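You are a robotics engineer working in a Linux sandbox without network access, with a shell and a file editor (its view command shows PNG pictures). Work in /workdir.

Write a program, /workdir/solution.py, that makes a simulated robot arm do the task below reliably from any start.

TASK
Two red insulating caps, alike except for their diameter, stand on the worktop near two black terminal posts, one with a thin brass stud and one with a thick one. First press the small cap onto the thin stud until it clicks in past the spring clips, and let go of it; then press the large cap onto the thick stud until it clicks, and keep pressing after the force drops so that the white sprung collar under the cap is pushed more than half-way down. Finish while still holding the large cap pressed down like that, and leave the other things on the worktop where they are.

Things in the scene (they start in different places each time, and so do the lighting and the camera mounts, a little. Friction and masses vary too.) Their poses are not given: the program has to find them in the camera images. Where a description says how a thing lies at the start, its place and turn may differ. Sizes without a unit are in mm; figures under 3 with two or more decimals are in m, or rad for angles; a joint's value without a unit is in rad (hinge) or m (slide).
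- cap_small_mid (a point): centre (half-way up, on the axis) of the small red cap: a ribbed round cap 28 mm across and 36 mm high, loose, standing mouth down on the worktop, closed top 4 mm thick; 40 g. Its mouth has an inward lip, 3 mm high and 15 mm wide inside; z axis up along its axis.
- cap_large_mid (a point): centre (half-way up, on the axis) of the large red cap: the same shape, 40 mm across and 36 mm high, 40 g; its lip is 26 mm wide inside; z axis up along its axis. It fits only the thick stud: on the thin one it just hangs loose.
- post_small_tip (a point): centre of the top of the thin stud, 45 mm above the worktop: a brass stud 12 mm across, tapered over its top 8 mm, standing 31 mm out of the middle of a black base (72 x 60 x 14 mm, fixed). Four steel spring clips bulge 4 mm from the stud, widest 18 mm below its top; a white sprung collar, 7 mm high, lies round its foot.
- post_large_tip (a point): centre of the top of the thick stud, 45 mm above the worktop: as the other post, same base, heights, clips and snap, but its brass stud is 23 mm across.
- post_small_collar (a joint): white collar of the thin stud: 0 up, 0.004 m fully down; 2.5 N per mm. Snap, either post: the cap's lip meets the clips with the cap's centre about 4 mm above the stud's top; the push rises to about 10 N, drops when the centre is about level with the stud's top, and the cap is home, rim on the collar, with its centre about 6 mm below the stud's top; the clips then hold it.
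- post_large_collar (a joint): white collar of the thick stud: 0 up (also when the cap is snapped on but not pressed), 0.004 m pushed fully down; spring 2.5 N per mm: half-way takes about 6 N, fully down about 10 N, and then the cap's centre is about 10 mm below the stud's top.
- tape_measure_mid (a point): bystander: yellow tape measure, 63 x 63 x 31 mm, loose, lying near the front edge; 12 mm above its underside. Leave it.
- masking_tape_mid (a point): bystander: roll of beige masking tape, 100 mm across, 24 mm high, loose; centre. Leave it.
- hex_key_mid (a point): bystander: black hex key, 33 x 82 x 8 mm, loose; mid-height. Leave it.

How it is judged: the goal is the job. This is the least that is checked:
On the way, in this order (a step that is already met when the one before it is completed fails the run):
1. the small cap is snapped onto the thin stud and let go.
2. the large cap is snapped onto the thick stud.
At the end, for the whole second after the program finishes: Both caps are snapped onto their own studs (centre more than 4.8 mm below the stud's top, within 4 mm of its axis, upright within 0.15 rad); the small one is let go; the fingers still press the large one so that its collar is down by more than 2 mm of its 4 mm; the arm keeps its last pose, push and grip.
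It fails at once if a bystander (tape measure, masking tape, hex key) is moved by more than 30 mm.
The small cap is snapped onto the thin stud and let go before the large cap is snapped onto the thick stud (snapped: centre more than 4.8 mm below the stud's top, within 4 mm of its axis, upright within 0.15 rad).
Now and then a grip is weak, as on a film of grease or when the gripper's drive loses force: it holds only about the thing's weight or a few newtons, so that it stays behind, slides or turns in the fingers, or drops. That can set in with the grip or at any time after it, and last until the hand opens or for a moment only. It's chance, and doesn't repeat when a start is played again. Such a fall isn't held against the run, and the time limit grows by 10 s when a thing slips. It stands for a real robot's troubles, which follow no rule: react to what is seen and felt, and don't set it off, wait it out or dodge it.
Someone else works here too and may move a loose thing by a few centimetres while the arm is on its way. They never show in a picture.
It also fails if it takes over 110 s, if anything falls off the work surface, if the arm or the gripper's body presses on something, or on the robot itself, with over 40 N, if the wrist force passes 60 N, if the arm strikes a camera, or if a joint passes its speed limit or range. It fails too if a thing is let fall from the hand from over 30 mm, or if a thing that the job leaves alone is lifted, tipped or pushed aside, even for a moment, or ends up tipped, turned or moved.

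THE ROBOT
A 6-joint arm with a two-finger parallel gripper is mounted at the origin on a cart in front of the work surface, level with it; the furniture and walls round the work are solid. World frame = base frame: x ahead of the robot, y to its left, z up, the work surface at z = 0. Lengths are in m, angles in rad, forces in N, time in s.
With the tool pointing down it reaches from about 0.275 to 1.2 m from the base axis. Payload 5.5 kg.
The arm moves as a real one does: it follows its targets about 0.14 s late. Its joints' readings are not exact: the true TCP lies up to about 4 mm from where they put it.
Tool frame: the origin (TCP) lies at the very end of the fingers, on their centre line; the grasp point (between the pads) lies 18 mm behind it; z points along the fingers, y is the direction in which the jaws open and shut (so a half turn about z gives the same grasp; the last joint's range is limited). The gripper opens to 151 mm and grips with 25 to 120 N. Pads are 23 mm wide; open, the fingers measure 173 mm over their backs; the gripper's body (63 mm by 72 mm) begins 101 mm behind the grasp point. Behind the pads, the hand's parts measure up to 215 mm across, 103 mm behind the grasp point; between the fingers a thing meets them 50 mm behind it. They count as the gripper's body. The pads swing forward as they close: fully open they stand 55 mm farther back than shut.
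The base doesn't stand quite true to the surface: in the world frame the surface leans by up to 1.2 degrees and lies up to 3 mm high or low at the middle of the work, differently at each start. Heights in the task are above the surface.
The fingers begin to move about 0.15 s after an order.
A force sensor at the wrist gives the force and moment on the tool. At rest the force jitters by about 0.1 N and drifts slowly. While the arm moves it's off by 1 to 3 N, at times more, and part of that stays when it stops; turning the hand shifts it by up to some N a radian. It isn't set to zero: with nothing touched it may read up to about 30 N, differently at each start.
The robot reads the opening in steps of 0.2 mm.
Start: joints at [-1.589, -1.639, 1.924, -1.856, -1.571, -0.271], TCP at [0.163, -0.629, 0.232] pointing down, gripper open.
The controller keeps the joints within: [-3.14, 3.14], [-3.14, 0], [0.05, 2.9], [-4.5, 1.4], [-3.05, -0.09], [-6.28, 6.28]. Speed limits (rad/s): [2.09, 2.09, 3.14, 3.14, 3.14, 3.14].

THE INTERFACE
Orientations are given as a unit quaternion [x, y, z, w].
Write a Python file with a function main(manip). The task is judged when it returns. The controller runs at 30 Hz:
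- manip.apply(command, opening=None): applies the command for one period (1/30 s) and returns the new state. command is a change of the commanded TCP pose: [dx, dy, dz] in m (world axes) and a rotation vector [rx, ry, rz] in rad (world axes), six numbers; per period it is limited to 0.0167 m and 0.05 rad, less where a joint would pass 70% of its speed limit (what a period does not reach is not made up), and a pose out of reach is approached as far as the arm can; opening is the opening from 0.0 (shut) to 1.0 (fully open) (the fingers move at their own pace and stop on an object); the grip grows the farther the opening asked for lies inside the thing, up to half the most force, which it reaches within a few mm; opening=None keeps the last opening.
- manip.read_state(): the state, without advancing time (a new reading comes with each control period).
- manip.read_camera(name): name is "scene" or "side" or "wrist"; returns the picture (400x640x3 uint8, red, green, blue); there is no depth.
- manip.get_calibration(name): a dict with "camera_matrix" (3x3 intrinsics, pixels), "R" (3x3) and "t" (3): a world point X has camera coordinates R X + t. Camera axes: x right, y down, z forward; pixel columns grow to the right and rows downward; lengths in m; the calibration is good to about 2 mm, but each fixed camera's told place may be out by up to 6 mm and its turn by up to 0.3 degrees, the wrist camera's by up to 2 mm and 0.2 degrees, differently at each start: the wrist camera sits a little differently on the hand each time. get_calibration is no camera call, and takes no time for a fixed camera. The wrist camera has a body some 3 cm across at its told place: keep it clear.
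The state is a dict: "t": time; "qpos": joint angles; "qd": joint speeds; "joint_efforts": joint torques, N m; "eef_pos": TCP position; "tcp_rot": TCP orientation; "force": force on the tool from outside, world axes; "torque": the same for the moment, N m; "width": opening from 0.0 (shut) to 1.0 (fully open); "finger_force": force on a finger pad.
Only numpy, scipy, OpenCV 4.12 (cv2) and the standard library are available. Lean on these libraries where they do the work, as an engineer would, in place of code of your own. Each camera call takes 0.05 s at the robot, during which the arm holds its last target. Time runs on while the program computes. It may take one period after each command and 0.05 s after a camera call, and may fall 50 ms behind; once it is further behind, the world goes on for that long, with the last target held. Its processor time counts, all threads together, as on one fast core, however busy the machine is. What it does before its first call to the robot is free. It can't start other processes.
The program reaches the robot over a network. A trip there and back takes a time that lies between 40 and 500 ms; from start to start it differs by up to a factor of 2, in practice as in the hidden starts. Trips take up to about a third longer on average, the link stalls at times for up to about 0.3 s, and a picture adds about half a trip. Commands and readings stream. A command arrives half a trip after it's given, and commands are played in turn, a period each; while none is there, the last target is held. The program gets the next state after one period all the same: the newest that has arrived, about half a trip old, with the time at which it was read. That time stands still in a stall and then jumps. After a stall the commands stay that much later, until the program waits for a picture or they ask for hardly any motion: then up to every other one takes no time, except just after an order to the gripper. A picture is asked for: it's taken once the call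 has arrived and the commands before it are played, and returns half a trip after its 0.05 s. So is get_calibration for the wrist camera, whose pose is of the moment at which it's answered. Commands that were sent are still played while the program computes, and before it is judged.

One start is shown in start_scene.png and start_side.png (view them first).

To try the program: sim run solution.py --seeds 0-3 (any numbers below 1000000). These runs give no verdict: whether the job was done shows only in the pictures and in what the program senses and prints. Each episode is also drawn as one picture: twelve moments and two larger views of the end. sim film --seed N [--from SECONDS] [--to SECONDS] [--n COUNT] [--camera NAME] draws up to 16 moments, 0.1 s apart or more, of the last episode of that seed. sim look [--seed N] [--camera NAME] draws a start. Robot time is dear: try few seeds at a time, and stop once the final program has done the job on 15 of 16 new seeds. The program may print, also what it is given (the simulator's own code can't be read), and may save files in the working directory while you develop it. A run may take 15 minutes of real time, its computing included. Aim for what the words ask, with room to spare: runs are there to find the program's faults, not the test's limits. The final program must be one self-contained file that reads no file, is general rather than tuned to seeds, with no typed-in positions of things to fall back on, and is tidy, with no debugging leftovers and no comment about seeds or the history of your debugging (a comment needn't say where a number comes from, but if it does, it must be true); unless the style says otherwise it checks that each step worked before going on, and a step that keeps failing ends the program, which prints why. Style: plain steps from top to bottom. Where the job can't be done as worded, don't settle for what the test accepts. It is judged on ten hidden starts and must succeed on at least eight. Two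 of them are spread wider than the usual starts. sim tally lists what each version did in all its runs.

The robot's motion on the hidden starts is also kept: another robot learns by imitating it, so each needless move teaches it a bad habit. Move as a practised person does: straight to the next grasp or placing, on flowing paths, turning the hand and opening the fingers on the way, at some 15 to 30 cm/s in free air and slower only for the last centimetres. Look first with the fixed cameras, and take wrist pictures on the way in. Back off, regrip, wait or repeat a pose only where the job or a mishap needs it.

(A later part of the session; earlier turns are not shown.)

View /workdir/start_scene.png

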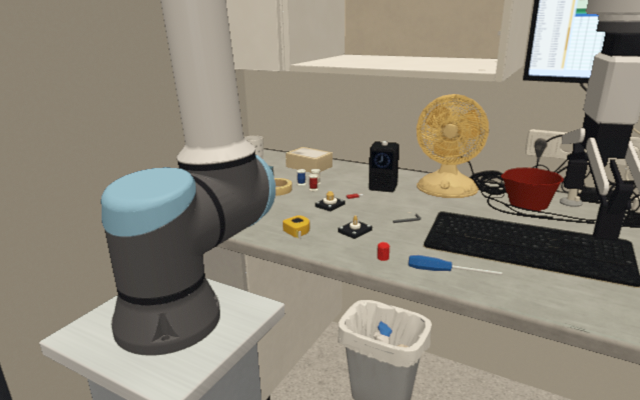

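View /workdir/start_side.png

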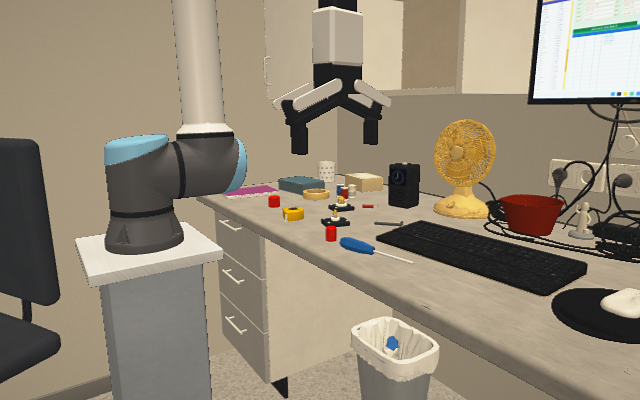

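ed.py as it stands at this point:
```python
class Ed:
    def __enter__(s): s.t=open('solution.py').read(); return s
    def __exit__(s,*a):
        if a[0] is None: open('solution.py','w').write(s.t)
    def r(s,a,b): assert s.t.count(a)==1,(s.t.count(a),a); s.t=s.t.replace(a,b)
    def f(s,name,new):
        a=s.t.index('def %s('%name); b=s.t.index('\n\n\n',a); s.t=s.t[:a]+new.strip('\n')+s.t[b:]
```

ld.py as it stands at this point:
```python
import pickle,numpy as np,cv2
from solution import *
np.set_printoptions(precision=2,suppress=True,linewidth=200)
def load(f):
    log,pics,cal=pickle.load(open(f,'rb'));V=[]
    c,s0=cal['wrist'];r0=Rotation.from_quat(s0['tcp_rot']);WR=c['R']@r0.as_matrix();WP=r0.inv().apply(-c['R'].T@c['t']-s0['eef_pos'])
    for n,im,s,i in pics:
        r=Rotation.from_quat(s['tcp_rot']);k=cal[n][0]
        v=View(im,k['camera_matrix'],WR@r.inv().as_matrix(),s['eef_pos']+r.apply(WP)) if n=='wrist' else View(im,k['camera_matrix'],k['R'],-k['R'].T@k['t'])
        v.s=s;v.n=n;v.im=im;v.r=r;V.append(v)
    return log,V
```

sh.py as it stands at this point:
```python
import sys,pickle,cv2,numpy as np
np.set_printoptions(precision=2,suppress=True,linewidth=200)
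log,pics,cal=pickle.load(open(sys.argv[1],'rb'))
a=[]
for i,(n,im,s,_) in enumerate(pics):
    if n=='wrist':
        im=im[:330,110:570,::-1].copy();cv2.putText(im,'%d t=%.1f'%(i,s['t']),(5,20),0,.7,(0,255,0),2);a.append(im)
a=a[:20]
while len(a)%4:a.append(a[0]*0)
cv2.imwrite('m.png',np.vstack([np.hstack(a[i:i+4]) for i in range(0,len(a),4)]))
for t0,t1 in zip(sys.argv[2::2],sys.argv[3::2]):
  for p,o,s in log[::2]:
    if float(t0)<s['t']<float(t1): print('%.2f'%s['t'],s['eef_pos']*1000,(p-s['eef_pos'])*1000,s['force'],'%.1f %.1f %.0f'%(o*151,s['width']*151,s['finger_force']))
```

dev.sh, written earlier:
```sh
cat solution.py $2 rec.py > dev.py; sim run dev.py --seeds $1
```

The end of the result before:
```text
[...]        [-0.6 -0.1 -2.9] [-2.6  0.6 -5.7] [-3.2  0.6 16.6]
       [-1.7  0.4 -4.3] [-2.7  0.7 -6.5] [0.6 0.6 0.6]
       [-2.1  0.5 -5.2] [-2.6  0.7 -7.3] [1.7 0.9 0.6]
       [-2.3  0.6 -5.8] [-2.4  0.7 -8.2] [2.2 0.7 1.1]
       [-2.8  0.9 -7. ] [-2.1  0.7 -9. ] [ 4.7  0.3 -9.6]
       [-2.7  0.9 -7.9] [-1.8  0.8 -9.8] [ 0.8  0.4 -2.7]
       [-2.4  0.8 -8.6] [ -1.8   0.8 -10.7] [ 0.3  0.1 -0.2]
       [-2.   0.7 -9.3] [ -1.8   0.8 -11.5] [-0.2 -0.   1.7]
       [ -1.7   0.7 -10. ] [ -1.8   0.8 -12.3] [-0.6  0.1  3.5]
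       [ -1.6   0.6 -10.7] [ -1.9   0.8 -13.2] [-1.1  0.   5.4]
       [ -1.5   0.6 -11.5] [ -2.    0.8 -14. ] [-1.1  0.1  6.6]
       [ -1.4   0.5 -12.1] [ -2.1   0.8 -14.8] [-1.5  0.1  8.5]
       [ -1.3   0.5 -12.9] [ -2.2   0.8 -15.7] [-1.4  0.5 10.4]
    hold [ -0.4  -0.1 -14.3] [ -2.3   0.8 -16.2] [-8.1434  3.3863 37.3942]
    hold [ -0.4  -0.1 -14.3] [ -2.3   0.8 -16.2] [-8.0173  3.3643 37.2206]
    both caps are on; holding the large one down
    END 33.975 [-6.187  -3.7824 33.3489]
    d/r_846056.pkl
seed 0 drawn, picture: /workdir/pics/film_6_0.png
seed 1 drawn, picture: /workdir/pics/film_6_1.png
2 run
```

```bash
cd /workdir; python3 - <<'E'
from ed import Ed
with Ed() as e:
    e.r("""    rings = [(size.radius, -CAP_HALF), (size.radius, CAP_HALF - CAP_CHAMFER), (size.radius - CAP_CHAMFER, CAP_HALF)]
""","""    radius = 0.987 * size.radius        # the mean over its ribs and flats
    rings = [(radius, -CAP_HALF), (radius, CAP_HALF - CAP_CHAMFER), (radius - CAP_CHAMFER, CAP_HALF)]
""")
    e.r('''def clear_yaw(''','''def slide_in_hand(view, size, expected):
    """How far the held cap has been pushed up between the fingers."""
    slides = np.arange(-0.003, 0.02, 0.0005)
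    for outline in view.red_blobs(600):
        if np.linalg.norm(outline.mean(axis=0) - view.project(expected.centre)) < 45:
            points = sharp_outline(view, outline)
            errors = [outline_errors(view, points, size, expected.centre + s * UP, expected.axis) for s in slides]
            return slides[np.square(errors).sum(axis=1).argmin()]
    return np.inf


def clear_yaw(''')
    a=e.t.index("PRESSED_LEVEL =");b=e.t.index("\n\nclass Job")
    e.t=e.t[:a]+'''CREEP = 0.007           # m/s, in contact
LEAD = 0.0032           # the target leads the hand by no more, which bounds the push however late the readings are
JAM_PUSH = 32.0         # more than the clips can give
CLICK_TO_COLLAR = 0.0097    # travel from the click to the collar well down, but short of its hard stop
COLLAR_RATE = 2200.0    # N/m, collar and arm in series
HOLD_PUSH = 10.5        # collar fully down
'''+e.t[b:]
    e.r('''    def glide(self''','''    def settle(self):
        """Wait until the readings show the arm at rest on its last target."""
        self.wait_for(lambda: False, 0.2)
        self.wait_for(lambda: np.linalg.norm(self.measured()[0] - self.pos) < 0.003
                      and np.abs(self.state["qd"]).max() < 0.004, 0.8)

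    def glide(self''')
    e.f('push_down','''
def creep_down(arm, rest, clear, lowest):
    """Creep down, giving way sideways, and yield each push and height; nothing solid is expected above `clear`."""
    start = arm.pos
    for _ in range(round(8 / PERIOD)):
        push, height = arm.state["force"] - rest, arm.state["eef_pos"][2]
        if height < lowest:
            return
        yield push[2], height
        sideways = np.sign(push[:2]) * np.clip(np.abs(push[:2]) - 0.5, 0, 4)
        xy = np.clip(arm.pos[:2] + 0.0007 * PERIOD * sideways, start[:2] - 0.005, start[:2] + 0.005)
        floor = min(height - LEAD, clear) if push[2] < 5 else height - LEAD
        arm.step(at_height(xy, np.clip(floor, arm.pos[2] - CREEP * PERIOD, arm.pos[2])))
''')
    e.r("""        arm.wait_for(lambda: np.linalg.norm(arm.measured()[0] - arm.pos) < 0.0002, 1)
        push_down(arm, arm.state["force"], 5, goal[2] - 0.005)
""","""        arm.settle()
        for push, height in creep_down(arm, arm.state["force"], arm.pos[2], goal[2] - 0.005):
            if push > 2:
                arm.step(at_height(arm.pos, height))
                break
""")
    e.f('press_on','''
def press_to_click(arm, rest, level):
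    """Press the cap past the clips, which give at about this TCP height; False if no click is felt."""
    peak, peak_height = 0.0, level
    for push, height in creep_down(arm, rest, level + 0.001, level - 0.008):
        if push > peak:
            peak, peak_height = push, height
        if push > JAM_PUSH:
            arm.step(at_height(arm.pos, height))
            return False
        if peak > 6 and push < 0.4 * peak:
            print("DBG click", round(peak, 1), round((peak_height - level) * 1000, 1), arm.state["t"])
            goal = at_height(arm.pos, peak_height - CLICK_TO_COLLAR)
            return arm.glide([(goal, arm.rot, 0.025)])
    return False


def press_collar(arm, rest, force):
    """Bring the push on the collar up to about this force; False if it does not build up."""
    for _ in range(TRIES):
        arm.settle()
        lacking = force - (arm.state["force"][2] - rest[2])
        print("DBG collar", arm.state["force"] - rest, arm.state["t"])
        if lacking < 1.5:
            return True
        if arm.pos[2] < COLLAR_TOP + 0.004:       # the fingertips are nearing the base
            break
        arm.glide([(arm.pos - min(lacking / COLLAR_RATE, 0.0025) * UP, arm.rot, 0.025)])
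    return False


def enter_stud(arm, job, size, sure):
    """Bring the cap upright over the stud, and on down to the clips if its pose is sure; returns the force at rest."""
    rest = arm.state["force"]
    rot = Rotation.align_vectors(UP, job.held(arm).axis)[0] * arm.rot
    level = job.posts[size] - rot.apply(job.in_hand.centre)
    legs = [(level + 0.034 * UP, rot, 0.16), (level + 0.022 * UP, rot, 0.05)]
    if not sure:
        arm.glide(legs)
        arm.settle()
        return arm.state["force"]
    if not arm.glide(legs + [(level + 0.005 * UP, rot, 0.03)], lambda: arm.state["force"][2] - rest[2] > 10):
        arm.step(at_height(arm.pos, arm.state["eef_pos"][2]))
    return rest


def press_on(arm, job, size, rest):
    """Snap the cap on, then let the small one go or hold the large one down; regrip if it slides in the fingers."""
    post = job.caps[size] = job.posts[size]
    snapped = False
    for _ in range(TRIES):
        level = post[2] - arm.rot.apply(job.in_hand.centre)[2]
        snapped = snapped or press_to_click(arm, rest, level)
        home = snapped and press_collar(arm, rest, HOLD_PUSH if size is LARGE else 4.0)
        print("DBG at", (arm.measured()[0] + arm.rot.apply(job.in_hand.centre) - post) * 1000, arm.rot.inv().apply(job.held(arm).centre - post) * 1000)
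        if home and size is LARGE:
            slide = slide_in_hand(arm.wrist_view(0), size, job.held(arm))
            print("DBG slide", slide)
            if slide < 0.006 and arm.state["force"][2] - rest[2] > 8 and arm.state["finger_force"] > 20:
                return True
        release(arm, size)
        cap = find_cap(arm.wrist_view(0), size, post)
        print("DBG released", cap and ((cap.centre - post) * 1000, cap.axis, cap.misfit))
        if cap is None or apart(cap.centre, post) > 0.009 or cap.axis[2] < 0.85:
            return False
        snapped = cap.centre[2] < post[2] - 0.001
        if snapped and home and size is SMALL:
            return True
        print(f"the {size.name} cap slid in the fingers or stuck; gripping it anew")
        rest = arm.state["force"]
        if not grip(arm, job, size, Cap(at_height(post, cap.centre[2]), UP, cap.misfit), pointing_down(arm.yaw(), lean_for(post))):
            return False
    raise Failure(f"the {size.name} cap does not go home on its stud")
''')
    e.r("""    def wrist_view(self):
        for _ in range(5):      # the arm runs late on its targets
            self.step()
""","""    def wrist_view(self, lag=0.17):
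        \"\"\"A wrist picture, once the arm has had this long to catch up with its target.\"\"\"
        self.wait_for(lambda: False, lag)
""")
    e.f('mount_cap','''
def mount_cap(arm, job, size):
    """Take a cap from wherever it is to home on its stud."""
    for _ in range(TRIES + 2):
        pick_up(arm, job, size)
        gripped = job.in_hand
        print("DBG picked", arm.state["t"], round(gripped.misfit, 2), job.caps[size], arm.yaw())
        if not carry_to_post(arm, job, size):
            print(f"the {size.name} cap slipped out of the fingers")
            continue
        print("DBG carried", job.in_hand, job.posts[size], arm.yaw())
        if job.held(arm).axis[2] < 0.85:
            print(f"the {size.name} cap has turned in the fingers")
            stand_up(arm, job, size)
            continue
        unmoved = np.linalg.norm(job.in_hand.centre - gripped.centre) < 0.005 and job.in_hand.axis @ gripped.axis > 0.998
        rest = enter_stud(arm, job, size, unmoved and job.in_hand.misfit < 0.7)
        if press_on(arm, job, size, rest):
            return
        print(f"the {size.name} cap is not on its stud")
    raise Failure(f"the {size.name} cap keeps getting away")
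''')
    e.r("        release(arm, SMALL)\n","")
    e.r("job.caps[size] = cap.centre if cap else survey(arm)[0].get(size, guess)","""other = job.caps.get(LARGE if size is SMALL else SMALL)
        places = [cap.centre] if cap else [p for p in survey(arm)[0].values() if other is None or apart(p, other) > 0.13]
        job.caps[size] = places[0] if places else guess""")
E
cat > a3.py <<'E'
from ld import *
for f in ('d/r_845488.pkl','d/r_846056.pkl'):
    log,V=load(f);print([round(s['t'],2) for p,o,s in log if 0<s['finger_force']<50])
E
python3 a3.py; sh dev.sh 2-5
```

```text
[6.55, 6.58, 7.66, 7.67, 7.71, 18.37, 18.38, 18.38, 18.38, 22.35]
[4.99, 21.49]
seed 2: ran (64.28 s, 1.57 s of it while the program computed)
  peaks (forces smoothed over 0.04 s; joint_speed as a share of its limit): {'wrist_N': 27.87, 'joint_speed': 0.32}; upsets: ['cap_small was moved 19 mm at 2.9 s']
  printed:
    DBG survey dict_values([array([ 0.4337, -0.2344,  0.018 ]), array([0.5772, 0.2855, 0.018 ])]) dict_values([array([0.5968, 0.0362, 0.045 ]), array([ 0.4931, -0.1578,  0.045 ])])
    DBG picked 5.6167 0.25 [ 0.4541 -0.2483  0.0167] -0.43081214952040103
    DBG carried Cap(centre=array([-0.0004,  0.0003, -0.0026]), axis=array([ 0.0066,  0.    , -1.    ]), misfit=np.float64(0.25973033590716993)) [0.5932 0.0252 0.0447] 0.1559086496816002
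    DBG click 20.8 0.4 10.7667
    DBG collar [-1.9525  0.457   8.1697] 11.7667
    DBG at [-0.8337 -2.4374 -8.8098] [-1.5948  2.1479  9.2849]
    DBG released None
    the small cap is not on its stud
    DBG picked 16.3 0.23 [0.5924 0.0228 0.0383] -0.3676901259166986
    DBG carried Cap(centre=array([ 0.    ,  0.0002, -0.0059]), axis=array([ 0.,  0., -1.]), misfit=np.float64(0.2585155631167218)) [0.5914 0.0248 0.0452] -0.3676901259166984
    DBG click 20.4 0.4 20.8417
    DBG collar [-1.9108  0.2792  7.6833] 21.85
    DBG at [ 0.5073 -0.9337 -8.8781] [0.4934 0.7435 9.3083]
    DBG released None
    the small cap is not on its stud
    DBG picked 26.5167 0.39 [0.593  0.024  0.0402] -0.36769012591669836
    DBG carried Cap(centre=array([ 0.0003,  0.0002, -0.0044]), axis=array([ 0.,  0., -1.]), misfit=np.float64(0.2704685216821586)) [0.5914 0.0248 0.045 ] -0.3676901259166984
    DBG click 13.7 1.6 30.8833
    DBG collar [-1.5805  0.5944  5.6762] 31.9583
    DBG at [ 0.4709 -1.0441 -7.7557] [0.5644 0.8449 8.1372]
    DBG released None
    the small cap is not on its stud
    DBG picked 36.425 0.39 [0.5921 0.0243 0.0396] -0.5422230511161314
    DBG carried Cap(centre=array([ 0.0007,  0.0003, -0.0048]), axis=array([ 0.,  0., -1.]), misfit=np.float64(0.2618783103720074)) [0.5928 0.0246 0.0453] -0.5422230511161317
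    DBG click 20.6 0.6 40.8583
    DBG collar [-2.4913  0.4931  6.823 ] 41.8917
    DBG at [-0.7865 -0.6923 -8.7492] [-0.5943  1.0932  9.128 ]
    DBG released None
    the small cap is not on its stud
    DBG picked 46.2417 0.33 [0.5926 0.0247 0.0407] -0.3676901259166987
    DBG carried Cap(centre=array([ 0.0009,  0.0003, -0.0039]), axis=array([ 0.,  0., -1.]), misfit=np.float64(0.32849695268510454)) [0.5924 0.0244 0.0452] -0.3676901259166989
    DBG click 20.0 0.8 50.5917
    DBG collar [-1.6429  0.4313  7.1072] 51.575
    DBG at [-0.1793 -0.6509 -8.4795] [-0.2511  0.7208  8.9289]
    DBG released None
    the small cap is not on its stud
    DBG picked 56.075 0.4 [0.5929 0.0239 0.0399] -0.5422230511161319
    DBG carried Cap(centre=array([ 0.0002,  0.0002, -0.0043]), axis=array([ 0.,  0., -1.]), misfit=np.float64(0.2322740639684289)) [0.5924 0.0249 0.0451] -0.5422230511161318
    DBG click 20.1 0.6 60.5583
    DBG collar [-1.8022  0.1844  7.0293] 61.5667
    DBG at [-0.4235 -0.9572 -8.7273] [-0.1505  1.1354  9.138 ]
    DBG released None
    the small cap is not on its stud
    stopped: the small cap keeps getting away
    END 62.7917 [ -0.4063  -2.6111 -11.6631]
    d/r_847127.pkl
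seed 3: ran (29.87 s, 0.35 s of it while the program computed)
  peaks (forces smoothed over 0.04 s; joint_speed as a share of its limit): {'wrist_N': 44.84, 'joint_speed': 0.37}; upsets: ['cap_small was moved 25 mm at 3.7 s']
  printed:
    DBG survey dict_values([array([0.4892, 0.1699, 0.018 ]), array([ 0.418 , -0.1839,  0.018 ])]) dict_values([array([ 0.5181, -0.0637,  0.045 ]), array([0.5268, 0.0961, 0.045 ])])
    DBG picked 6.7833 0.3 [0.4951 0.223  0.0209] -0.21711244458894105
    the small cap slipped out of the fingers
    DBG picked 10.3667 0.19 [0.4965 0.2238 0.0238] -0.28984344742939616
    DBG carried Cap(centre=array([ 0.0008, -0.0006, -0.0034]), axis=array([ 0.,  0., -1.]), misfit=np.float64(0.32280344499103825)) [ 0.5229 -0.0668  0.0425] -0.5457988004933472
    DBG click 14.8 5.7 14.4417
    DBG collar [-1.2755  0.6998  7.4241] 15.5667
    DBG at [-0.0832 -0.0141 -3.5225] [-0.4331  0.1013  3.9567]
    DBG released (array([ 1.5564, -0.713 ,  2.7894]), array([ 0.0372, -0.0324,  0.9988]), np.float64(0.46413999083349916))
    the small cap slid in the fingers or stuck; gripping it anew
    DBG at [ 1.2036 -0.6613 -1.4879] [-1.158   0.1717  1.3784]
    DBG released (array([ 0.0367, -0.6978,  2.2526]), array([ 0.0142, -0.0288,  0.9995]), np.float64(0.566332646670735))
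    the small cap slid in the fingers or stuck; gripping it anew
    DBG at [ 0.0065  0.0119 -8.1643] [-0.0074  0.0035 10.8141]
    DBG released (array([ 0.6808, -0.0378,  3.0671]), array([ 0.0148, -0.0181,  0.9997]), np.float64(0.5188890364230128))
    the small cap slid in the fingers or stuck; gripping it anew
    DBG at [ 1.0749 -0.6452 -1.1937] [-1.3541  0.3096  1.1089]
    DBG released (array([ 1.1238, -1.0987,  1.4851]), array([ 0.0224, -0.0163,  0.9996]), np.float64(0.4871196545890564))
    the small cap slid in the fingers or stuck; gripping it anew
    stopped: the small cap does not go home on its stud
    END 28.2833 [ 3.1805 -0.12    1.6717]
    d/r_845985.pkl
seed 4: ran (24.78 s, 0.08 s of it while the program computed)
  peaks (forces smoothed over 0.04 s; joint_speed as a share of its limit): {'wrist_N': 19.05, 'joint_speed': 0.28}
  printed:
    DBG survey dict_values([array([ 0.5746, -0.2004,  0.018 ]), array([0.4307, 0.2609, 0.018 ])]) dict_values([array([0.5836, 0.0118, 0.045 ]), array([ 0.5355, -0.1158,  0.045 ])])
    DBG picked 5.5417 0.31 [ 0.5769 -0.2058  0.0204] -0.5944056573431125
    DBG carried Cap(centre=array([-0.0005,  0.0003, -0.0041]), axis=array([-0.,  0., -1.]), misfit=np.float64(0.32277232827450736)) [0.5824 0.0059 0.0447] 0.5900573610630352
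    DBG click 19.8 1.3 10.6167
    DBG collar [-1.9509  0.6834  7.5649] 11.5167
    DBG at [ 0.3967  0.0097 -8.0503] [0.1655 0.0708 8.4277]
    DBG released (array([ 1.4484,  0.5358, -4.7288]), array([0.0267, 0.0187, 0.9995]), np.float64(0.5074565316229476))
    DBG picked 16.1083 0.23 [0.4353 0.2628 0.0207] 0.7099637774900591
    DBG carried Cap(centre=array([ 0.    , -0.0001, -0.004 ]), axis=array([ 0.,  0., -1.]), misfit=np.float64(0.6407107727244645)) [ 0.5399 -0.1212  0.0464] -0.36189079172824257
    DBG click 19.8 0.0 21.375
    DBG collar [-1.0152  1.1785  8.2697] 22.35
    DBG collar [-1.3778  1.3026 11.0095] 23.05
    DBG at [ -0.5425   0.5822 -10.0018] [-1.3778 -0.4772 10.6682]
    DBG slide 0.0
    both caps are on; holding the large one down
    END 23.375 [-10.4166   0.014    8.1397]
    d/r_845924.pkl
seed 5: ran (82.23 s, 1.57 s of it while the program computed)
  peaks (forces smoothed over 0.04 s; joint_speed as a share of its limit): {'wrist_N': 48.29, 'joint_speed': 0.37}
  printed:
    DBG survey dict_values([array([0.5404, 0.2908, 0.018 ]), array([ 0.5491, -0.1262,  0.018 ])]) dict_values([array([0.506 , 0.0313, 0.045 ]), array([0.6258, 0.018 , 0.045 ])])
    DBG picked 6.875 0.22 [0.5261 0.2458 0.0238] -0.21876906390901113
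    DBG carried Cap(centre=array([-0.0015,  0.0002, -0.0024]), axis=array([-0.,  0., -1.]), misfit=np.float64(0.23961883545116305)) [0.5101 0.0218 0.0441] -0.7145688400475986
    DBG click 16.3 0.9 11.3833
    DBG collar [-2.1172  0.1907  6.9374] 12.325
    DBG at [-1.1327  0.0954 -8.4152] [-1.194   0.7902  8.7838]
    DBG released (array([ 2.0109, -0.6755,  1.3587]), array([ 0.0263, -0.0428,  0.9987]), np.float64(0.5972379724112821))
    the small cap slid in the fingers or stuck; gripping it anew
    DBG at [ 1.4734 -0.5898 -3.258 ] [-0.915   0.6439  3.1897]
    DBG released None
    the small cap is not on its stud
    DBG picked 19.2667 0.31 [0.5096 0.0224 0.042 ] -0.3655029896487326
    DBG carried Cap(centre=array([ 0.0015, -0.0003, -0.0061]), axis=array([ 0.,  0., -1.]), misfit=np.float64(0.8257428461764053)) [0.5094 0.0233 0.0447] -0.3655029896487324
    DBG click 15.1 4.7 25.0
    DBG collar [-1.6077  0.1873  7.692 ] 25.975
    DBG at [ 1.6296 -0.5119 -4.5139] [ 1.2843 -0.074   4.9639]
    DBG released (array([ 3.105 , -1.6011, -0.512 ]), array([ 0.0256, -0.0097,  0.9996]), np.float64(0.5725799183594888))
    the small cap slid in the fingers or stuck; gripping it anew
    DBG at [ 1.1547 -0.4423 -4.9984] [-0.9972  0.2065  4.8721]
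    DBG released (array([ 1.6053, -0.8554, -0.4057]), array([ 0.0209, -0.025 ,  0.9995]), np.float64(0.5842427232275155))
    the small cap slid in the fingers or stuck; gripping it anew
    DBG at [ 1.5937 -0.5503 -4.8752] [-0.8769  0.1811  4.7957]
    DBG released (array([ 1.7642, -1.0149,  0.2243]), array([ 0.0221, -0.0253,  0.9994]), np.float64(0.5689429184181293))
    the small cap slid in the fingers or stuck; gripping it anew
    DBG at [ 1.5958 -0.537  -4.2768] [-0.9733  0.1816  4.151 ]
    DBG released None
    the small cap is not on its stud
    DBG picked 39.3583 0.3 [0.5102 0.0225 0.0428] -0.3655029896487324
    DBG carried Cap(centre=array([ 0.0013, -0.0005, -0.0051]), axis=array([ 0.,  0., -1.]), misfit=np.float64(0.936771928250027)) [0.5094 0.0234 0.0449] -0.3655029896487324
    DBG click 14.4 4.2 45.0417
    DBG collar [-1.1152  0.0129  7.6386] 45.9667
    DBG at [ 2.2427 -0.7661 -5.0377] [ 1.9605 -0.0514  5.5173]
    DBG released None
    the small cap is not on its stud
    DBG picked 49.8167 0.29 [0.5108 0.0226 0.0432] -0.3655029896487324
    DBG carried Cap(centre=array([ 0.0012, -0.0003, -0.0039]), axis=array([ 0.,  0., -1.]), misfit=np.float64(0.8187482765042781)) [0.5094 0.0233 0.0448] -0.3655029896487324
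    DBG click 15.7 3.5 55.8917
    DBG collar [-1.4154  0.4106  7.7625] 56.8833
    DBG at [ 1.8535 -0.5412 -5.7358] [ 1.5344 -0.1281  6.2073]
    DBG released None
    the small cap is not on its stud
    DBG picked 60.8417 0.28 [0.5104 0.0224 0.0428] -0.3655029896487324
    DBG carried Cap(centre=array([ 0.0011, -0.0002, -0.0041]), axis=array([ 0.,  0., -1.]), misfit=np.float64(0.8112551905414855)) [0.5089 0.0235 0.0446] -0.3655029896487324
    DBG click 13.0 -2.8 67.6833
    DBG collar [-1.6551  0.2806  6.7988] 68.6
    DBG at [  0.0069   0.0632 -12.0818] [-0.3543 -0.0478 12.5119]
    DBG released (array([ 2.6748, -0.9224,  0.4411]), array([ 0.0245, -0.0265,  0.9993]), np.float64(0.5735847932340079))
    the small cap slid in the fingers or stuck; gripping it anew
    DBG at [-0.0255  0.0155 -8.0396] [ 0.0046 -0.0018 10.5256]
    DBG released (array([ 2.4134, -1.301 ,  0.3526]), array([ 0.0368, -0.0148,  0.9992]), np.float64(0.4572275120906209))
    the small cap slid in the fingers or stuck; gripping it anew
    DBG at [ 1.4651 -0.5092 -4.1689] [-1.2113  0.1554  3.9737]
    DBG released (array([ 3.1447, -1.6119,  0.0412]), array([ 0.0323, -0.023 ,  0.9992]), np.float64(0.5802478827506824))
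    the small cap slid in the fingers or stuck; gripping it anew
    DBG at [ 1.3411 -0.4977 -4.3708] [-0.9497  0.2271  4.2994]
    DBG released (array([ 2.2841, -1.2723,  0.4123]), array([ 0.0264, -0.0247,  0.9993]), np.float64(0.5620067764936285))
    the small cap slid in the fingers or stuck; gripping it anew
    stopped: the small cap does not go home on its stud
    END 80.7167 [ 0.9889 -9.9817  0.1488]
    d/r_846739.pkl
seed 2 drawn, picture: /workdir/pics/film_10_2.png
seed 3 drawn, picture: /workdir/pics/film_10_3.png
seed 4 drawn, picture: /workdir/pics/film_10_4.png
seed 5 drawn, picture: /workdir/pics/film_10_5.png
4 run
```

```bash
cd /workdir; cat > a4.py <<'E'
from ld import *
T=[]
def crop(v,c,pts,h=70):
    c=np.round(c).astype(int);k=460/(2*h);im=cv2.resize(v.im[c[1]-h:c[1]+h,c[0]-h:c[0]+h,::-1],(460,460),interpolation=cv2.INTER_CUBIC)
    for p in pts: cv2.circle(im,tuple(np.round((p-c+h+.5)*k-.5).astype(int)),1,(0,255,0),-1)
    cv2.putText(im,'%.1f'%v.s['t'],(5,20),0,.7,(0,255,0),2);T.append(im)
for f,idx in (('847127',(2,3,4,5)),('845985',(3,4,5,6)),('846739',(2,3,4,5)),('845924',(4,5,6,7))):
    log,V=load(f'd/r_{f}.pkl')
    for i in idx:
        v=V[i];pts=sharp_outline(v,max(v.red_blobs(400),key=len));crop(v,pts.mean(0),pts)
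    if f=='845985': print([(round(s['t'],2),round(s['finger_force'])) for p,o,s in log if 0<s['finger_force']<50 and s['t']<16])
cv2.imwrite('m.png',np.vstack([np.hstack(T[i:i+4]) for i in range(0,16,4)]))
E
python3 sh.py d/r_845985.pkl 12.8 15.6; python3 a4.py
```

View /workdir/m.png

```text
12.82 [513.55  -4.    84.93] [  4.14 -31.03  -5.8 ] [ 3.44  0.24 -0.42] 18.0 23.8 61
12.87 [513.6   -4.41  84.85] [  5.45 -40.96  -7.7 ] [ 3.3   0.57 -0.29] 18.0 23.8 61
12.95 [513.98  -7.13  84.35] [  6.32 -47.73  -9.27] [4.22 1.72 0.05] 18.0 23.8 61
12.99 [514.37  -9.95  83.83] [  6.87 -51.97 -11.14] [3.86 1.58 0.05] 18.0 23.8 61
13.04 [515.02 -14.7   82.94] [  6.7  -50.96 -13.1 ] [ 3.83 -0.03  0.22] 18.0 23.8 61
13.10 [515.93 -21.39  81.67] [  5.95 -45.39 -14.98] [ 3.24  0.43 -0.36] 18.0 23.8 61
13.22 [517.88 -36.06  78.87] [  4.   -30.81 -15.28] [ 2.17  0.46 -0.11] 18.0 23.8 61
13.28 [519.13 -45.26  77.05] [  2.76 -21.61 -16.2 ] [ 2.89 -1.74  0.29] 18.0 23.8 61
13.33 [520.01 -51.8   75.52] [  1.87 -15.07 -17.  ] [ 2.82 -1.45  1.43] 18.0 23.8 61
13.40 [520.95 -58.87  73.18] [  0.94  -8.01 -16.73] [ 2.97 -1.64  0.67] 18.0 23.8 61
13.48 [521.61 -64.08  69.73] [  0.28  -2.79 -15.28] [ 4.34 -0.92 -0.15] 18.0 23.8 61
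13.56 [521.81 -65.97  66.35] [  0.08  -0.9  -13.89] [ 3.02 -0.8  -1.76] 18.0 23.8 61
13.62 [521.82 -66.51  63.74] [  0.07  -0.36 -13.29] [ 3.37 -0.96 -1.34] 18.0 23.8 61
13.68 [521.81 -66.73  61.04] [  0.08  -0.14 -12.58] [ 3.6  -0.18 -0.39] 18.0 23.8 61
13.76 [521.81 -66.81  58.39] [  0.08  -0.06 -11.79] [ 2.98 -0.66  0.31] 18.0 23.8 61
13.82 [521.82 -66.83  56.52] [  0.07  -0.04 -11.33] [ 3.69 -0.71 -0.17] 18.0 23.8 61
13.88 [521.84 -66.85  54.47] [  0.05  -0.03 -10.06] [ 3.24 -0.54 -0.27] 18.0 23.8 61
13.95 [521.85 -66.86  52.46] [ 0.04 -0.02 -8.31] [ 3.23  0.15 -0.15] 18.0 23.8 61
14.02 [521.85 -66.86  50.46] [ 0.04 -0.02 -6.33] [2.94 0.31 0.08] 18.0 23.8 61
14.09 [521.85 -66.86  48.29] [ 0.02 -0.01 -4.63] [2.42 0.25 2.  ] 18.0 23.8 61
14.15 [522.02 -66.94  46.96] [-0.18  0.08 -3.77] [2.05 0.19 5.78] 18.0 23.8 62
14.22 [522.21 -67.04  45.86] [-0.42  0.18 -2.71] [1.8  0.78 9.12] 18.0 23.8 62
14.28 [522.42 -67.15  45.29] [-0.71  0.33 -2.62] [ 0.81  1.2  14.28] 18.0 23.8 63
14.34 [522.54 -67.21  45.02] [-0.92  0.42 -2.81] [ 0.92  1.04 13.69] 18.0 23.8 63
14.41 [522.61 -67.25  44.7 ] [-1.1   0.5  -2.96] [ 1.01  1.04 14.34] 18.0 23.8 63
14.47 [522.15 -67.    43.89] [-0.69  0.27 -2.39] [ 3.63  0.05 -0.52] 18.0 23.8 61
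14.53 [521.89 -66.86  43.37] [-0.42  0.13 -2.02] [ 3.93  0.41 -0.3 ] 18.0 23.8 61
14.62 [521.84 -66.84  42.87] [-0.37  0.1  -2.09] [4.38 0.23 0.42] 18.0 23.8 61
14.67 [521.81 -66.82  42.61] [-0.34  0.09 -2.94] [ 4.62  0.2  -0.12] 18.0 23.8 61
14.75 [521.75 -66.8   42.1 ] [-0.29  0.06 -3.9 ] [ 4.98  0.7  -0.09] 18.0 23.8 61
14.82 [521.7  -66.78  41.79] [-0.24  0.04 -5.03] [ 5.04  0.07 -0.3 ] 18.0 23.8 61
14.88 [521.71 -66.79  41.59] [-0.25  0.05 -5.83] [ 4.67 -0.05  0.79] 18.0 23.8 61
14.93 [521.7 -66.8  41.3] [-0.24  0.06 -6.01] [ 4.9  -0.42 -2.91] 18.0 23.8 61
14.93 [521.68 -66.79  41.21] [-0.21  0.06 -6.04] [ 5.24 -0.67 -4.92] 18.0 23.8 61
14.93 [521.68 -66.79  41.21] [-0.21  0.06 -6.04] [ 5.24 -0.67 -4.92] 18.0 23.8 61
15.13 [521.49 -66.74  37.84] [-0.03  0.01 -2.67] [3.49 0.44 1.94] 18.0 23.6 64
15.22 [521.57 -66.78  36.84] [-0.11  0.05 -1.67] [2.45 0.33 4.17] 18.0 23.6 64
15.26 [521.59 -66.79  36.63] [-0.13  0.06 -1.46] [2.43 0.33 4.54] 18.0 23.6 64
15.35 [521.7  -66.84  36.42] [-0.24  0.11 -1.25] [2.61 0.51 5.2 ] 18.0 23.6 64
15.43 [521.76 -66.87  36.03] [-0.3   0.13 -0.86] [2.46 0.73 6.17] 18.0 23.6 64
15.49 [521.78 -66.88  35.74] [-0.31  0.14 -0.57] [2.16 0.5  6.73] 18.0 23.6 64
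15.53 [521.78 -66.88  35.64] [-0.32  0.15 -0.47] [2.15 0.51 6.98] 18.0 23.6 64
Traceback (most recent call last):
  File "/workdir/a4.py", line 10, in <module>
    v=V[i];pts=sharp_outline(v,max(v.red_blobs(400),key=len));crop(v,pts.mean(0),pts)
                                                              ~~~~^^^^^^^^^^^^^^^^^^^
  File "/workdir/a4.py", line 4, in crop
    c=np.round(c).astype(int);k=460/(2*h);im=cv2.resize(v.im[c[1]-h:c[1]+h,c[0]-h:c[0]+h,::-1],(460,460),interpolation=cv2.INTER_CUBIC)
                                             ~~~~~~~~~~^^^^^^^^^^^^^^^^^^^^^^^^^^^^^^^^^^^^^^^^^^^^^^^^^^^^^^^^^^^^^^^^^^^^^^^^^^^^^^^^
cv2.error: OpenCV(4.12.0) /io/opencv/modules/imgproc/src/resize.cpp:4208: error: (-215:Assertion failed) !ssize.empty() in function 'resize'
```

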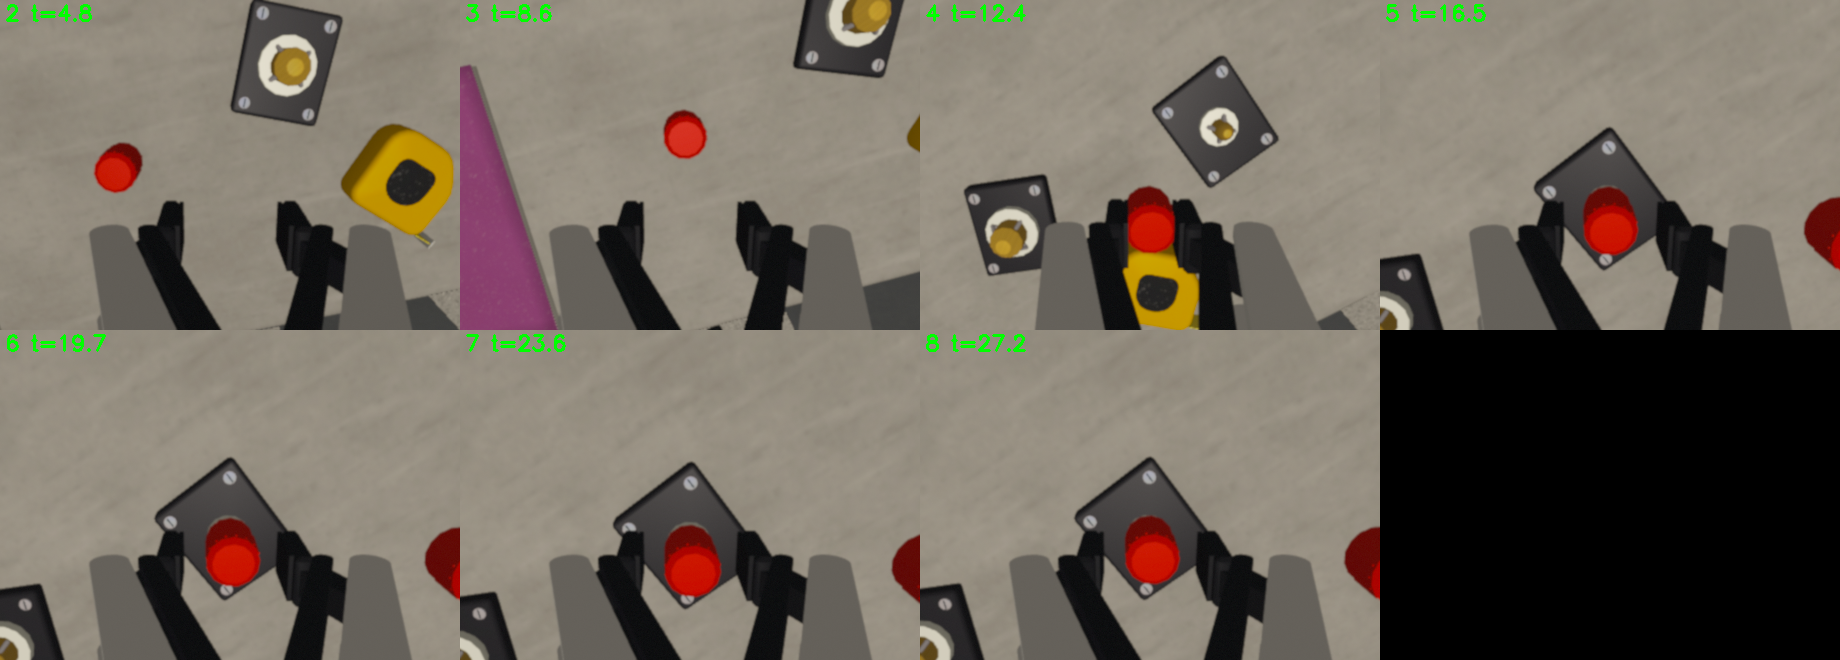

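```bash
cd /workdir; python3 - <<'E'
from ed import Ed
with Ed() as e:
    e.r("** 2.2     # edges blur evenly only in linear light","** 1.7     # edges blur evenly only in roughly linear light")
    e.r("    used = on_light if on_light.mean() > 0.4 else on_light | (red[:, 0] - red[:, -1] > 35)\n","    used = on_light if on_light.mean() > 0.4 and not on_base else on_light | (red[:, 0] - red[:, -1] > 35)\n")
    e.r("def sharp_outline(view, outline):","def sharp_outline(view, outline, on_base=False):")
    e.f('slide_in_hand','''
def find_cap_on_stud(view, size, expected):
    """The cap with its mouth straight above or below that of the expected one, or None."""
    def pose(x):
        axis = unit(expected.axis + 0.03 * flat(x))
        return expected.centre + CAP_HALF * (axis - expected.axis) + 0.001 * x[2] * UP, axis

    outline = outline_near(view, expected.centre)
    points = [] if outline is None else sharp_outline(view, outline, on_base=True)
    if len(points) < 15:
        return None
    fit = least_squares(lambda x: outline_errors(view, points, size, *pose(x)), np.zeros(3), ftol=1e-3, max_nfev=20)
    return Cap(*pose(fit.x), np.abs(fit.fun).mean())
''')
    e.f('find_held_cap','''
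def outline_near(view, point):
    near = [o for o in view.red_blobs(600) if np.linalg.norm(o.mean(axis=0) - view.project(point)) < 45]
    return max(near, key=len, default=None)


def find_held_cap(view, size, expected, jaw_axis):
    """The cap between the fingers, which may have slid or turned there, or None."""
    outline = outline_near(view, expected.centre)
    points = [] if outline is None else sharp_outline(view, outline)
    if len(points) < 15:
        return None
    cap = fit_cap(view, points, size, expected.centre, expected.axis, 0.002)
    turned = fit_cap(view, points, size, expected.centre, expected.axis, 0.002, jaw_axis)
    return turned if turned.misfit < 0.6 * cap.misfit else cap
''')
    e.r('''def find_posts(view):
    """Posts in a wrist picture, from the screws and the collar on their black bases: (size, stud top)."""
    grey = view.rgb.max(axis=2)
    light = (grey > 0.65 * np.median(grey[:200:4, ::4])).astype(np.uint8)
    _, _, stats, pixels = cv2.connectedComponentsWithStats(light, connectivity=4)''','''def posts_in_mask(view, light):
    """Posts as patterns of light spots, a collar amid screws: (size, stud top)."""
    _, _, stats, pixels = cv2.connectedComponentsWithStats(light.astype(np.uint8), connectivity=4)''')
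    e.r('''def shows_mouth(''','''def find_posts(view):
    """The studs' tops in a wrist picture, by size; several thresholds cope with the sheen on the black bases."""
    grey = view.rgb[..., 1]
    worktop = np.median(grey[:200:4, ::4])
    found = {}
    for share in (0.5, 0.6, 0.7, 0.8, 0.95, 1.1):
        for size, top in posts_in_mask(view, grey > share * worktop):
            found.setdefault(size, []).append(top)
    return {size: np.median(tops, axis=0) for size, tops in found.items()}


def shows_mouth(''')
    e.r("dict(find_posts(view))","find_posts(view)")
    e.r("""            return cap
    return None


def outline_near""","""            # Apparent size tells the height only roughly, so lean on the cap's resting on the worktop.
            error = cap.centre[2] - (CAP_HALF if abs(cap.axis[2]) > 0.7 else size.radius)
            if abs(error) < 0.012:
                cap.centre = view.on_level(view.project(cap.centre), cap.centre[2] - 0.4 * error)
            return cap
    return None


def outline_near""")
    e.r("LEAD = 0.0032 ","LEAD = 0.0027 ");e.r("JAM_PUSH = 32.0","JAM_PUSH = 30.0")
    e.f('press_to_click','''
def press_to_click(arm, rest, level, slack):
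    """Press the cap past the clips, which give with the TCP within the slack of this level; False if it fails."""
    peak, peak_height = 0.0, level
    for push, height in creep_down(arm, rest, level + 0.001, level - 0.014):
        if push > peak:
            peak, peak_height = push, height
        if push > JAM_PUSH:     # stuck, or, if deep enough, already past the clips and on the collar's stop
            arm.step(at_height(arm.pos, height + 0.001))
            print("DBG jam", (height - level) * 1000)
            return height < level - CLICK_TO_COLLAR + slack
        if peak > 6 and push < 0.4 * peak:
            print("DBG click", round(peak, 1), round((peak_height - level) * 1000, 1), arm.state["t"])
            if abs(peak_height - level) > slack:        # not the clips: it slid off the stud's tip or in the fingers
                peak = 0.0
                continue
            return arm.glide([(at_height(arm.pos, peak_height - CLICK_TO_COLLAR), arm.rot, 0.025)])
    return False
''')
    e.r("if push > peak:\n","if push > peak:\n")
    e.f('press_on','''
def regrip_on_stud(arm, job, size):
    """Let the cap rest on its stud, grip it anew and set it straight; returns the force at rest, or None."""
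    post = job.posts[size]
    release(arm, size)
    cap = find_cap_on_stud(arm.wrist_view(), size, Cap(post, UP, 0.0))
    print("DBG released", cap and ((cap.centre - post) * 1000, cap.axis, cap.misfit))
    if cap is None or cap.misfit > 2 or cap.axis[2] < 0.9 or abs(cap.centre[2] - post[2]) > 0.016:
        return None
    rest = arm.state["force"]
    rot = pointing_down(arm.yaw(), lean_for(post))
    jaws = rot.apply([0, 1, 0])
    axis = unit(cap.axis - (cap.axis @ jaws) * jaws)        # the jaws square it up their own way
    centre = post + np.clip(cap.centre[2] - post[2], -0.006, 0.004) * UP + CAP_HALF * (axis - UP)
    if not grip(arm, job, size, Cap(centre, axis, cap.misfit), rot):
        return None
    rot = Rotation.align_vectors(UP, axis)[0] * rot
    arm.glide([(at_height(post, centre[2]) - rot.apply(job.in_hand.centre), rot, SLOW)])
    arm.settle()
    return rest


def press_on(arm, job, size, rest):
    """Snap the held cap on and press the collar down, the large cap's fully; False if the cap is off the stud."""
    post = job.caps[size] = job.posts[size]
    force = HOLD_PUSH if size is LARGE else SEAT_PUSH
    for _ in range(TRIES):
        level = post[2] - arm.rot.apply(job.in_hand.centre)[2]
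        if press_to_click(arm, rest, level) and press_collar(arm, rest, force):
            # A cap that slides up between the fingers can feel like a click, so look that it has not.
            cap = find_cap_on_stud(arm.wrist_view(0), size, job.held(arm))
            print("DBG slide", cap and ((cap.centre - job.held(arm).centre) * 1000, cap.axis, cap.misfit), "at", arm.rot.inv().apply(job.held(arm).centre - post) * 1000)
            in_place = cap and cap.centre[2] - job.held(arm).centre[2] < 0.006 and cap.axis[2] > 0.99
            if in_place and arm.state["force"][2] - rest[2] > force - 2.5:
                return True
        print(f"the {size.name} cap slid in the fingers or stuck; gripping it anew")
        rest = regrip_on_stud(arm, job, size)
        if rest is None:
            return False
    raise Failure(f"the {size.name} cap does not go home on its stud")
''')
    e.r("rest, level, slack):","rest, level):");e.r("with the TCP within the slack of this level","with the TCP at about this level")
    e.r("CLICK_TO_COLLAR + slack","CLICK_TO_COLLAR + LEVEL_SLACK");e.r("> slack:      ","> LEVEL_SLACK:")
    e.r("HOLD_PUSH = 10.5 ","LEVEL_SLACK = 0.0075     # how far the click may come from where the pictures put it\nSEAT_PUSH = 4.5         # rim clearly on the collar\nHOLD_PUSH = 10.5 ")
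    e.r("        mount_cap(arm, job, SMALL)\n","        mount_cap(arm, job, SMALL)\n        release(arm, SMALL)\n")
E
cat > a5.py <<'E'
from ld import *
import time
for f in ('847127','845985','846739','845924','845488','846056'):
    log,V=load(f'd/r_{f}.pkl');print(f);P={};H=None
    for v in V[2:9]:
        p=v.s['eef_pos'];w=v.s['width']*151;sz=SMALL if w<30 or (v.s['finger_force']<1 and w<55) else LARGE
        t=time.time();F=find_posts(v);t=time.time()-t
        if v.s['finger_force']>1 and p[2]>.07:
            P.update(F);c=find_held_cap(v,sz,Cap(p+.006*UP,UP,0),v.r.apply([0,1,0]));H=c.centre-p;print('  held',sz.name,H*1000,c.axis,round(c.misfit,2),len(sharp_outline(v,outline_near(v,p))),P[sz]*1000,round(t,3))
        elif v.s['finger_force']>1: c=find_cap_on_stud(v,sz,Cap(p+H,UP,0));print('  pressed',(c.centre-p-H)*1000,c.axis,round(c.misfit,2))
        elif p[2]<.07: c=find_cap_on_stud(v,sz,Cap(P[sz],UP,0));print('  rel',(c.centre-P[sz])*1000,c.axis,round(c.misfit,2))
        else: c=find_cap(v,sz,at_height(p,.018));print('  look',c and (c.centre*1000,c.axis,round(c.misfit,2)))
E
python3 a5.py
```

```text
847127
Traceback (most recent call last):
  File "/workdir/a5.py", line 7, in <module>
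    t=time.time();F=find_posts(v);t=time.time()-t
                    ~~~~~~~~~~^^^
  File "/workdir/solution.py", line 258, in find_posts
    for size, top in posts_in_mask(view, grey > share * worktop):
                     ~~~~~~~~~~~~~^^^^^^^^^^^^^^^^^^^^^^^^^^^^^^
  File "/workdir/solution.py", line 228, in posts_in_mask
    whole = (x > 0) & (y > 0) & (x + w < grey.shape[1]) & (area > 0.65 * w * h) & (np.abs(w - h) < 0.25 * w + 1)
                                         ^^^^
NameError: name 'grey' is not defined
```

```bash
cd /workdir; sed -i 's/(x + w < grey.shape\[1\])/(x + w < light.shape[1])/' solution.py; python3 a5.py
```

```text
847127
  look (array([ 453.96, -248.26,   15.73]), array([0., 0., 1.]), np.float64(0.24))
  held small [-0.79 -0.37  1.33] [0. 0. 1.] 0.25 48 [593.2   25.25  44.59] 0.01
  rel [-0.56 -1.76 -5.48] [-0.03 -0.1   0.99] 1.15
  look (array([592.71,  22.94,  40.  ]), array([0., 0., 1.]), np.float64(0.22))
  held small [-0.59 -0.11  4.82] [0. 0. 1.] 0.26 46 [591.43  24.78  45.19] 0.009
  rel [ -1.8   -0.02 -12.58] [-0.1  -0.    0.99] 1.01
  look (array([593.04,  23.95,  40.58]), array([0., 0., 1.]), np.float64(0.33))
845985
  look (array([494.58, 223.68,  18.39]), array([0., 0., 1.]), np.float64(0.29))
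  look (array([495.83, 223.86,  20.1 ]), array([0., 0., 1.]), np.float64(0.18))
  held small [0.54 0.27 2.  ] [0. 0. 1.] 0.31 45 [522.85 -66.8   42.24] 0.01
  rel [ 0.39 -0.26  0.05] [ 0.02 -0.01  1.  ] 0.47
  rel [ 0.41 -0.68  2.95] [ 0.02 -0.04  1.  ] 0.62
  rel [ 0.64 -0.17  2.6 ] [ 0.04 -0.01  1.  ] 0.76
  rel [-0.05 -0.47 -1.27] [-0.   -0.03  1.  ] 0.55
846739
  look (array([525.17, 245.5 ,  20.25]), array([0., 0., 1.]), np.float64(0.21))
  held small [-1.65  0.95  1.18] [0. 0. 1.] 0.24 46 [510.11  21.78  44.23] 0.007
  rel [ 0.3   0.01 -2.84] [0.02 0.   1.  ] 0.77
  rel [ 0.48 -0.46  0.62] [ 0.03 -0.03  1.  ] 0.57
  look (array([509.17,  22.6 ,  39.77]), array([0., 0., 1.]), np.float64(0.31))
  held small [ 1.14 -0.15  5.47] [0. 0. 1.] 0.81 39 [509.42  23.28  44.42] 0.008
  rel [ -1.05  -0.56 -10.02] [-0.06 -0.03  1.  ] 0.89
845924
  look (array([ 576.53, -205.46,   18.18]), array([0., 0., 1.]), np.float64(0.3))
  held small [-0.64 -0.78  2.84] [0. 0. 1.] 0.3 38 [582.44   5.9   44.65] 0.011
  rel [ 0.47 -0.13 -7.09] [ 0.03 -0.01  1.  ] 0.66
  look (array([434.9 , 262.53,  18.65]), array([0., 0., 1.]), np.float64(0.22))
  held large [-0.24  0.06  3.12] [0. 0. 1.] 0.65 71 [ 539.95 -121.21   46.34] 0.012
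  pressed [-0.84 -0.   -0.89] [-0.05 -0.    1.  ] 0.73
845488
  look (array([451.86, 273.27,  21.98]), array([0., 0., 1.]), np.float64(0.25))
  held small [-0.53 -0.33  0.71] [0. 0. 1.] 0.19 46 [593.33  21.91  48.26] 0.012
  pressed [-0.45 -0.04 -0.48] [-0.03 -0.    1.  ] 1.31
  look (array([ 421.61, -271.27,   19.07]), array([0., 0., 1.]), np.float64(0.21))
  held large [-0.4  -0.45  5.42] [0. 0. 1.] 0.21 77 [484.15 -26.23  48.13] 0.014
  pressed [-1.58 -0.93 -3.23] [-0.09 -0.05  0.99] 0.7
846056
  look (array([ 396.93, -240.81,   17.7 ]), array([0., 0., 1.]), np.float64(0.32))
  held small [-0.03  1.16  5.89] [0. 0. 1.] 0.21 47 [591.48   3.73  43.1 ] 0.011
  pressed [-0.73 -0.08 -1.6 ] [-0.04 -0.    1.  ] 0.67
  look (array([461.45, 289.02,  17.5 ]), array([0., 0., 1.]), np.float64(0.24))
  held large [1.19 0.8  7.1 ] [0. 0. 1.] 0.41 73 [449.81   4.46  46.84] 0.012
  pressed [-0.61  0.11  0.62] [-0.03  0.01  1.  ] 0.6
```

```bash
cd /workdir; python3 - <<'E'
from ed import Ed
with Ed() as e:
    e.f('posts_in_mask','''
def light_spots(view):
    """Round light spots, as places at the screws' height and widths; several thresholds cope with the bases' sheen."""
    grey = view.rgb[..., 1]
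    worktop = np.median(grey[:200:4, ::4])
    for share in (0.5, 0.6, 0.7, 0.8, 0.95, 1.1):
        _, _, stats, pixels = cv2.connectedComponentsWithStats(np.uint8(grey > share * worktop), connectivity=4)
        x, y, w, h, area = stats.T
        whole = (x > 0) & (y > 0) & (x + w < grey.shape[1]) & (area > 0.65 * w * h) & (np.abs(w - h) < 0.25 * w + 1)
        places = view.on_level(pixels[whole], SCREW_TOP)
        yield places, 2 * np.sqrt(area[whole] / np.pi) * view.pixel_size(places)


def screws_round(middle, places, widths):
    off_circle = np.linalg.norm((places - middle)[:, :2], axis=1) - np.hypot(*SCREWS[0])
    return places[(np.abs(off_circle) < 0.006) & (widths > 0.0065) & (widths < 0.0115)]
''')
    e.f('find_posts','''
def find_posts(view):
    """The studs' tops in a wrist picture, by size, from a collar amid the screws of a base."""
    found = {}
    for places, widths in light_spots(view):
        for collar, width in zip(places, widths):
            screws = screws_round(collar, places, widths) @ [1, 1j, 0] if 0.023 < width < 0.048 else []
            if not 3 <= len(screws) <= 4:
                continue
            fits = []
            for order in itertools.permutations(SCREWS @ [1, 1j], len(screws)):
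                model = np.column_stack([np.ones(len(screws)), order])
                solution = np.linalg.lstsq(model, screws, rcond=None)[0]
                fits.append((np.abs(model @ solution - screws).max(), solution))
            misfit, (centre, scale) = min(fits, key=lambda fit: fit[0])
            if misfit < 0.001 and abs(abs(scale) - 1) < 0.07:       # the apparent scale gives the true height
                base = view.place + (np.array([centre.real, centre.imag, SCREW_TOP]) - view.place) / abs(scale)
                size = SMALL if width / abs(scale) < SMALL.radius + LARGE.radius else LARGE
                found.setdefault(size, []).append(base + (STUD_TOP - SCREW_TOP) * UP)
    return {size: np.median(tops, axis=0) for size, tops in found.items()}


def covered_post(view, post):
    """A known post's top, corrected by those of its screws that still show round the cap."""
    middle = post - (STUD_TOP - SCREW_TOP) * UP
    seen = np.vstack([screws_round(view.on_level(view.project(middle), SCREW_TOP), *spots) for spots in light_spots(view)])
    spokes = (view.on_level(view.project(seen), middle[2]) - middle)[:, :2]
    lengths = np.linalg.norm(spokes, axis=1)
    outward = spokes / lengths[:, None]
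    return post + flat(np.linalg.solve(outward.T @ outward + 0.3 * np.eye(2), (lengths - np.hypot(*SCREWS[0])) @ outward))
''')
E
sed -i "s/c=find_cap_on_stud(v,sz,Cap(p+H,UP,0));print('  pressed',(c.centre-p-H)/c=find_cap_on_stud(v,sz,Cap(covered_post(v,P[sz]),UP,0));print('  pressed',(c.centre-P[sz])/; s/Cap(P\[sz\],UP,0)/Cap(covered_post(v,P[sz]),UP,0)/; s/V\[2:9\]/V[2:]/" a5.py; python3 a5.py | grep -v -e look -e held
```

```text
847127
  rel [-1.3  -2.5  -7.53] [-0.05 -0.04  1.  ] 0.65
  rel [ 0.24 -0.75 -7.62] [-0.06  0.01  1.  ] 0.75
  rel [ 0.75 -0.7  -5.23] [-0.03  0.01  1.  ] 0.78
  rel [-0.39 -0.36 -5.92] [-0.03  0.01  1.  ] 0.79
  rel [-0.18 -0.5  -6.86] [-0.04  0.01  1.  ] 0.82
  rel [-0.43 -0.53 -6.98] [-0.05  0.01  1.  ] 0.76
845985
  rel [-1.04  0.49 -3.78] [ 0.   -0.01  1.  ] 0.56
  rel [-1.34  0.16 -1.62] [-0.01 -0.03  1.  ] 0.71
  rel [-1.26  0.95 -2.26] [-0.01 -0.02  1.  ] 0.67
  rel [-1.53  0.24 -5.16] [-0.03 -0.02  1.  ] 0.7
846739
  rel [-0.93  0.92 -6.39] [-0.01  0.02  1.  ] 0.81
  rel [-0.61  0.29 -2.47] [ 0.01 -0.02  1.  ] 0.59
  rel [ 0.04 -0.85 -7.29] [-0.02 -0.02  1.  ] 0.78
  rel [ 0.63 -0.62 -2.61] [ 0.01 -0.01  1.  ] 0.58
  rel [ 0.59 -0.66 -2.57] [ 0.01 -0.01  1.  ] 0.57
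  rel [ 0.32 -0.73 -3.49] [-0.   -0.01  1.  ] 0.63
  rel [-0.17 -0.59 -7.2 ] [-0.03 -0.01  1.  ] 0.74
  rel [ 0.32 -0.93 -5.1 ] [-0.01 -0.02  1.  ] 0.71
  rel [ 1.17 -0.65 -3.25] [ 0.01 -0.01  1.  ] 0.6
  rel [ 1.32 -1.02 -2.21] [ 0.02 -0.02  1.  ] 0.45
  rel [ 0.76 -1.07 -5.28] [-0.01 -0.02  1.  ] 0.68
  rel [ 1.29 -1.07 -2.09] [ 0.02 -0.02  1.  ] 0.55
845924
  rel [ 1.25  0.42 -4.89] [0.02 0.02 1.  ] 0.54
  pressed [ -2.09   0.66 -12.72] [-0.05 -0.    1.  ] 0.76
845488
  pressed [ -2.36  -0.44 -16.17] [-0.06 -0.03  1.  ] 1.3
  pressed [ -0.84  -2.47 -18.05] [-0.09 -0.11  0.99] 1.08
846056
  pressed [ -0.51  -0.79 -17.21] [-0.03 -0.01  1.  ] 0.67
  pressed [ -2.86   1.28 -18.51] [-0.08  0.05  1.  ] 0.91
```

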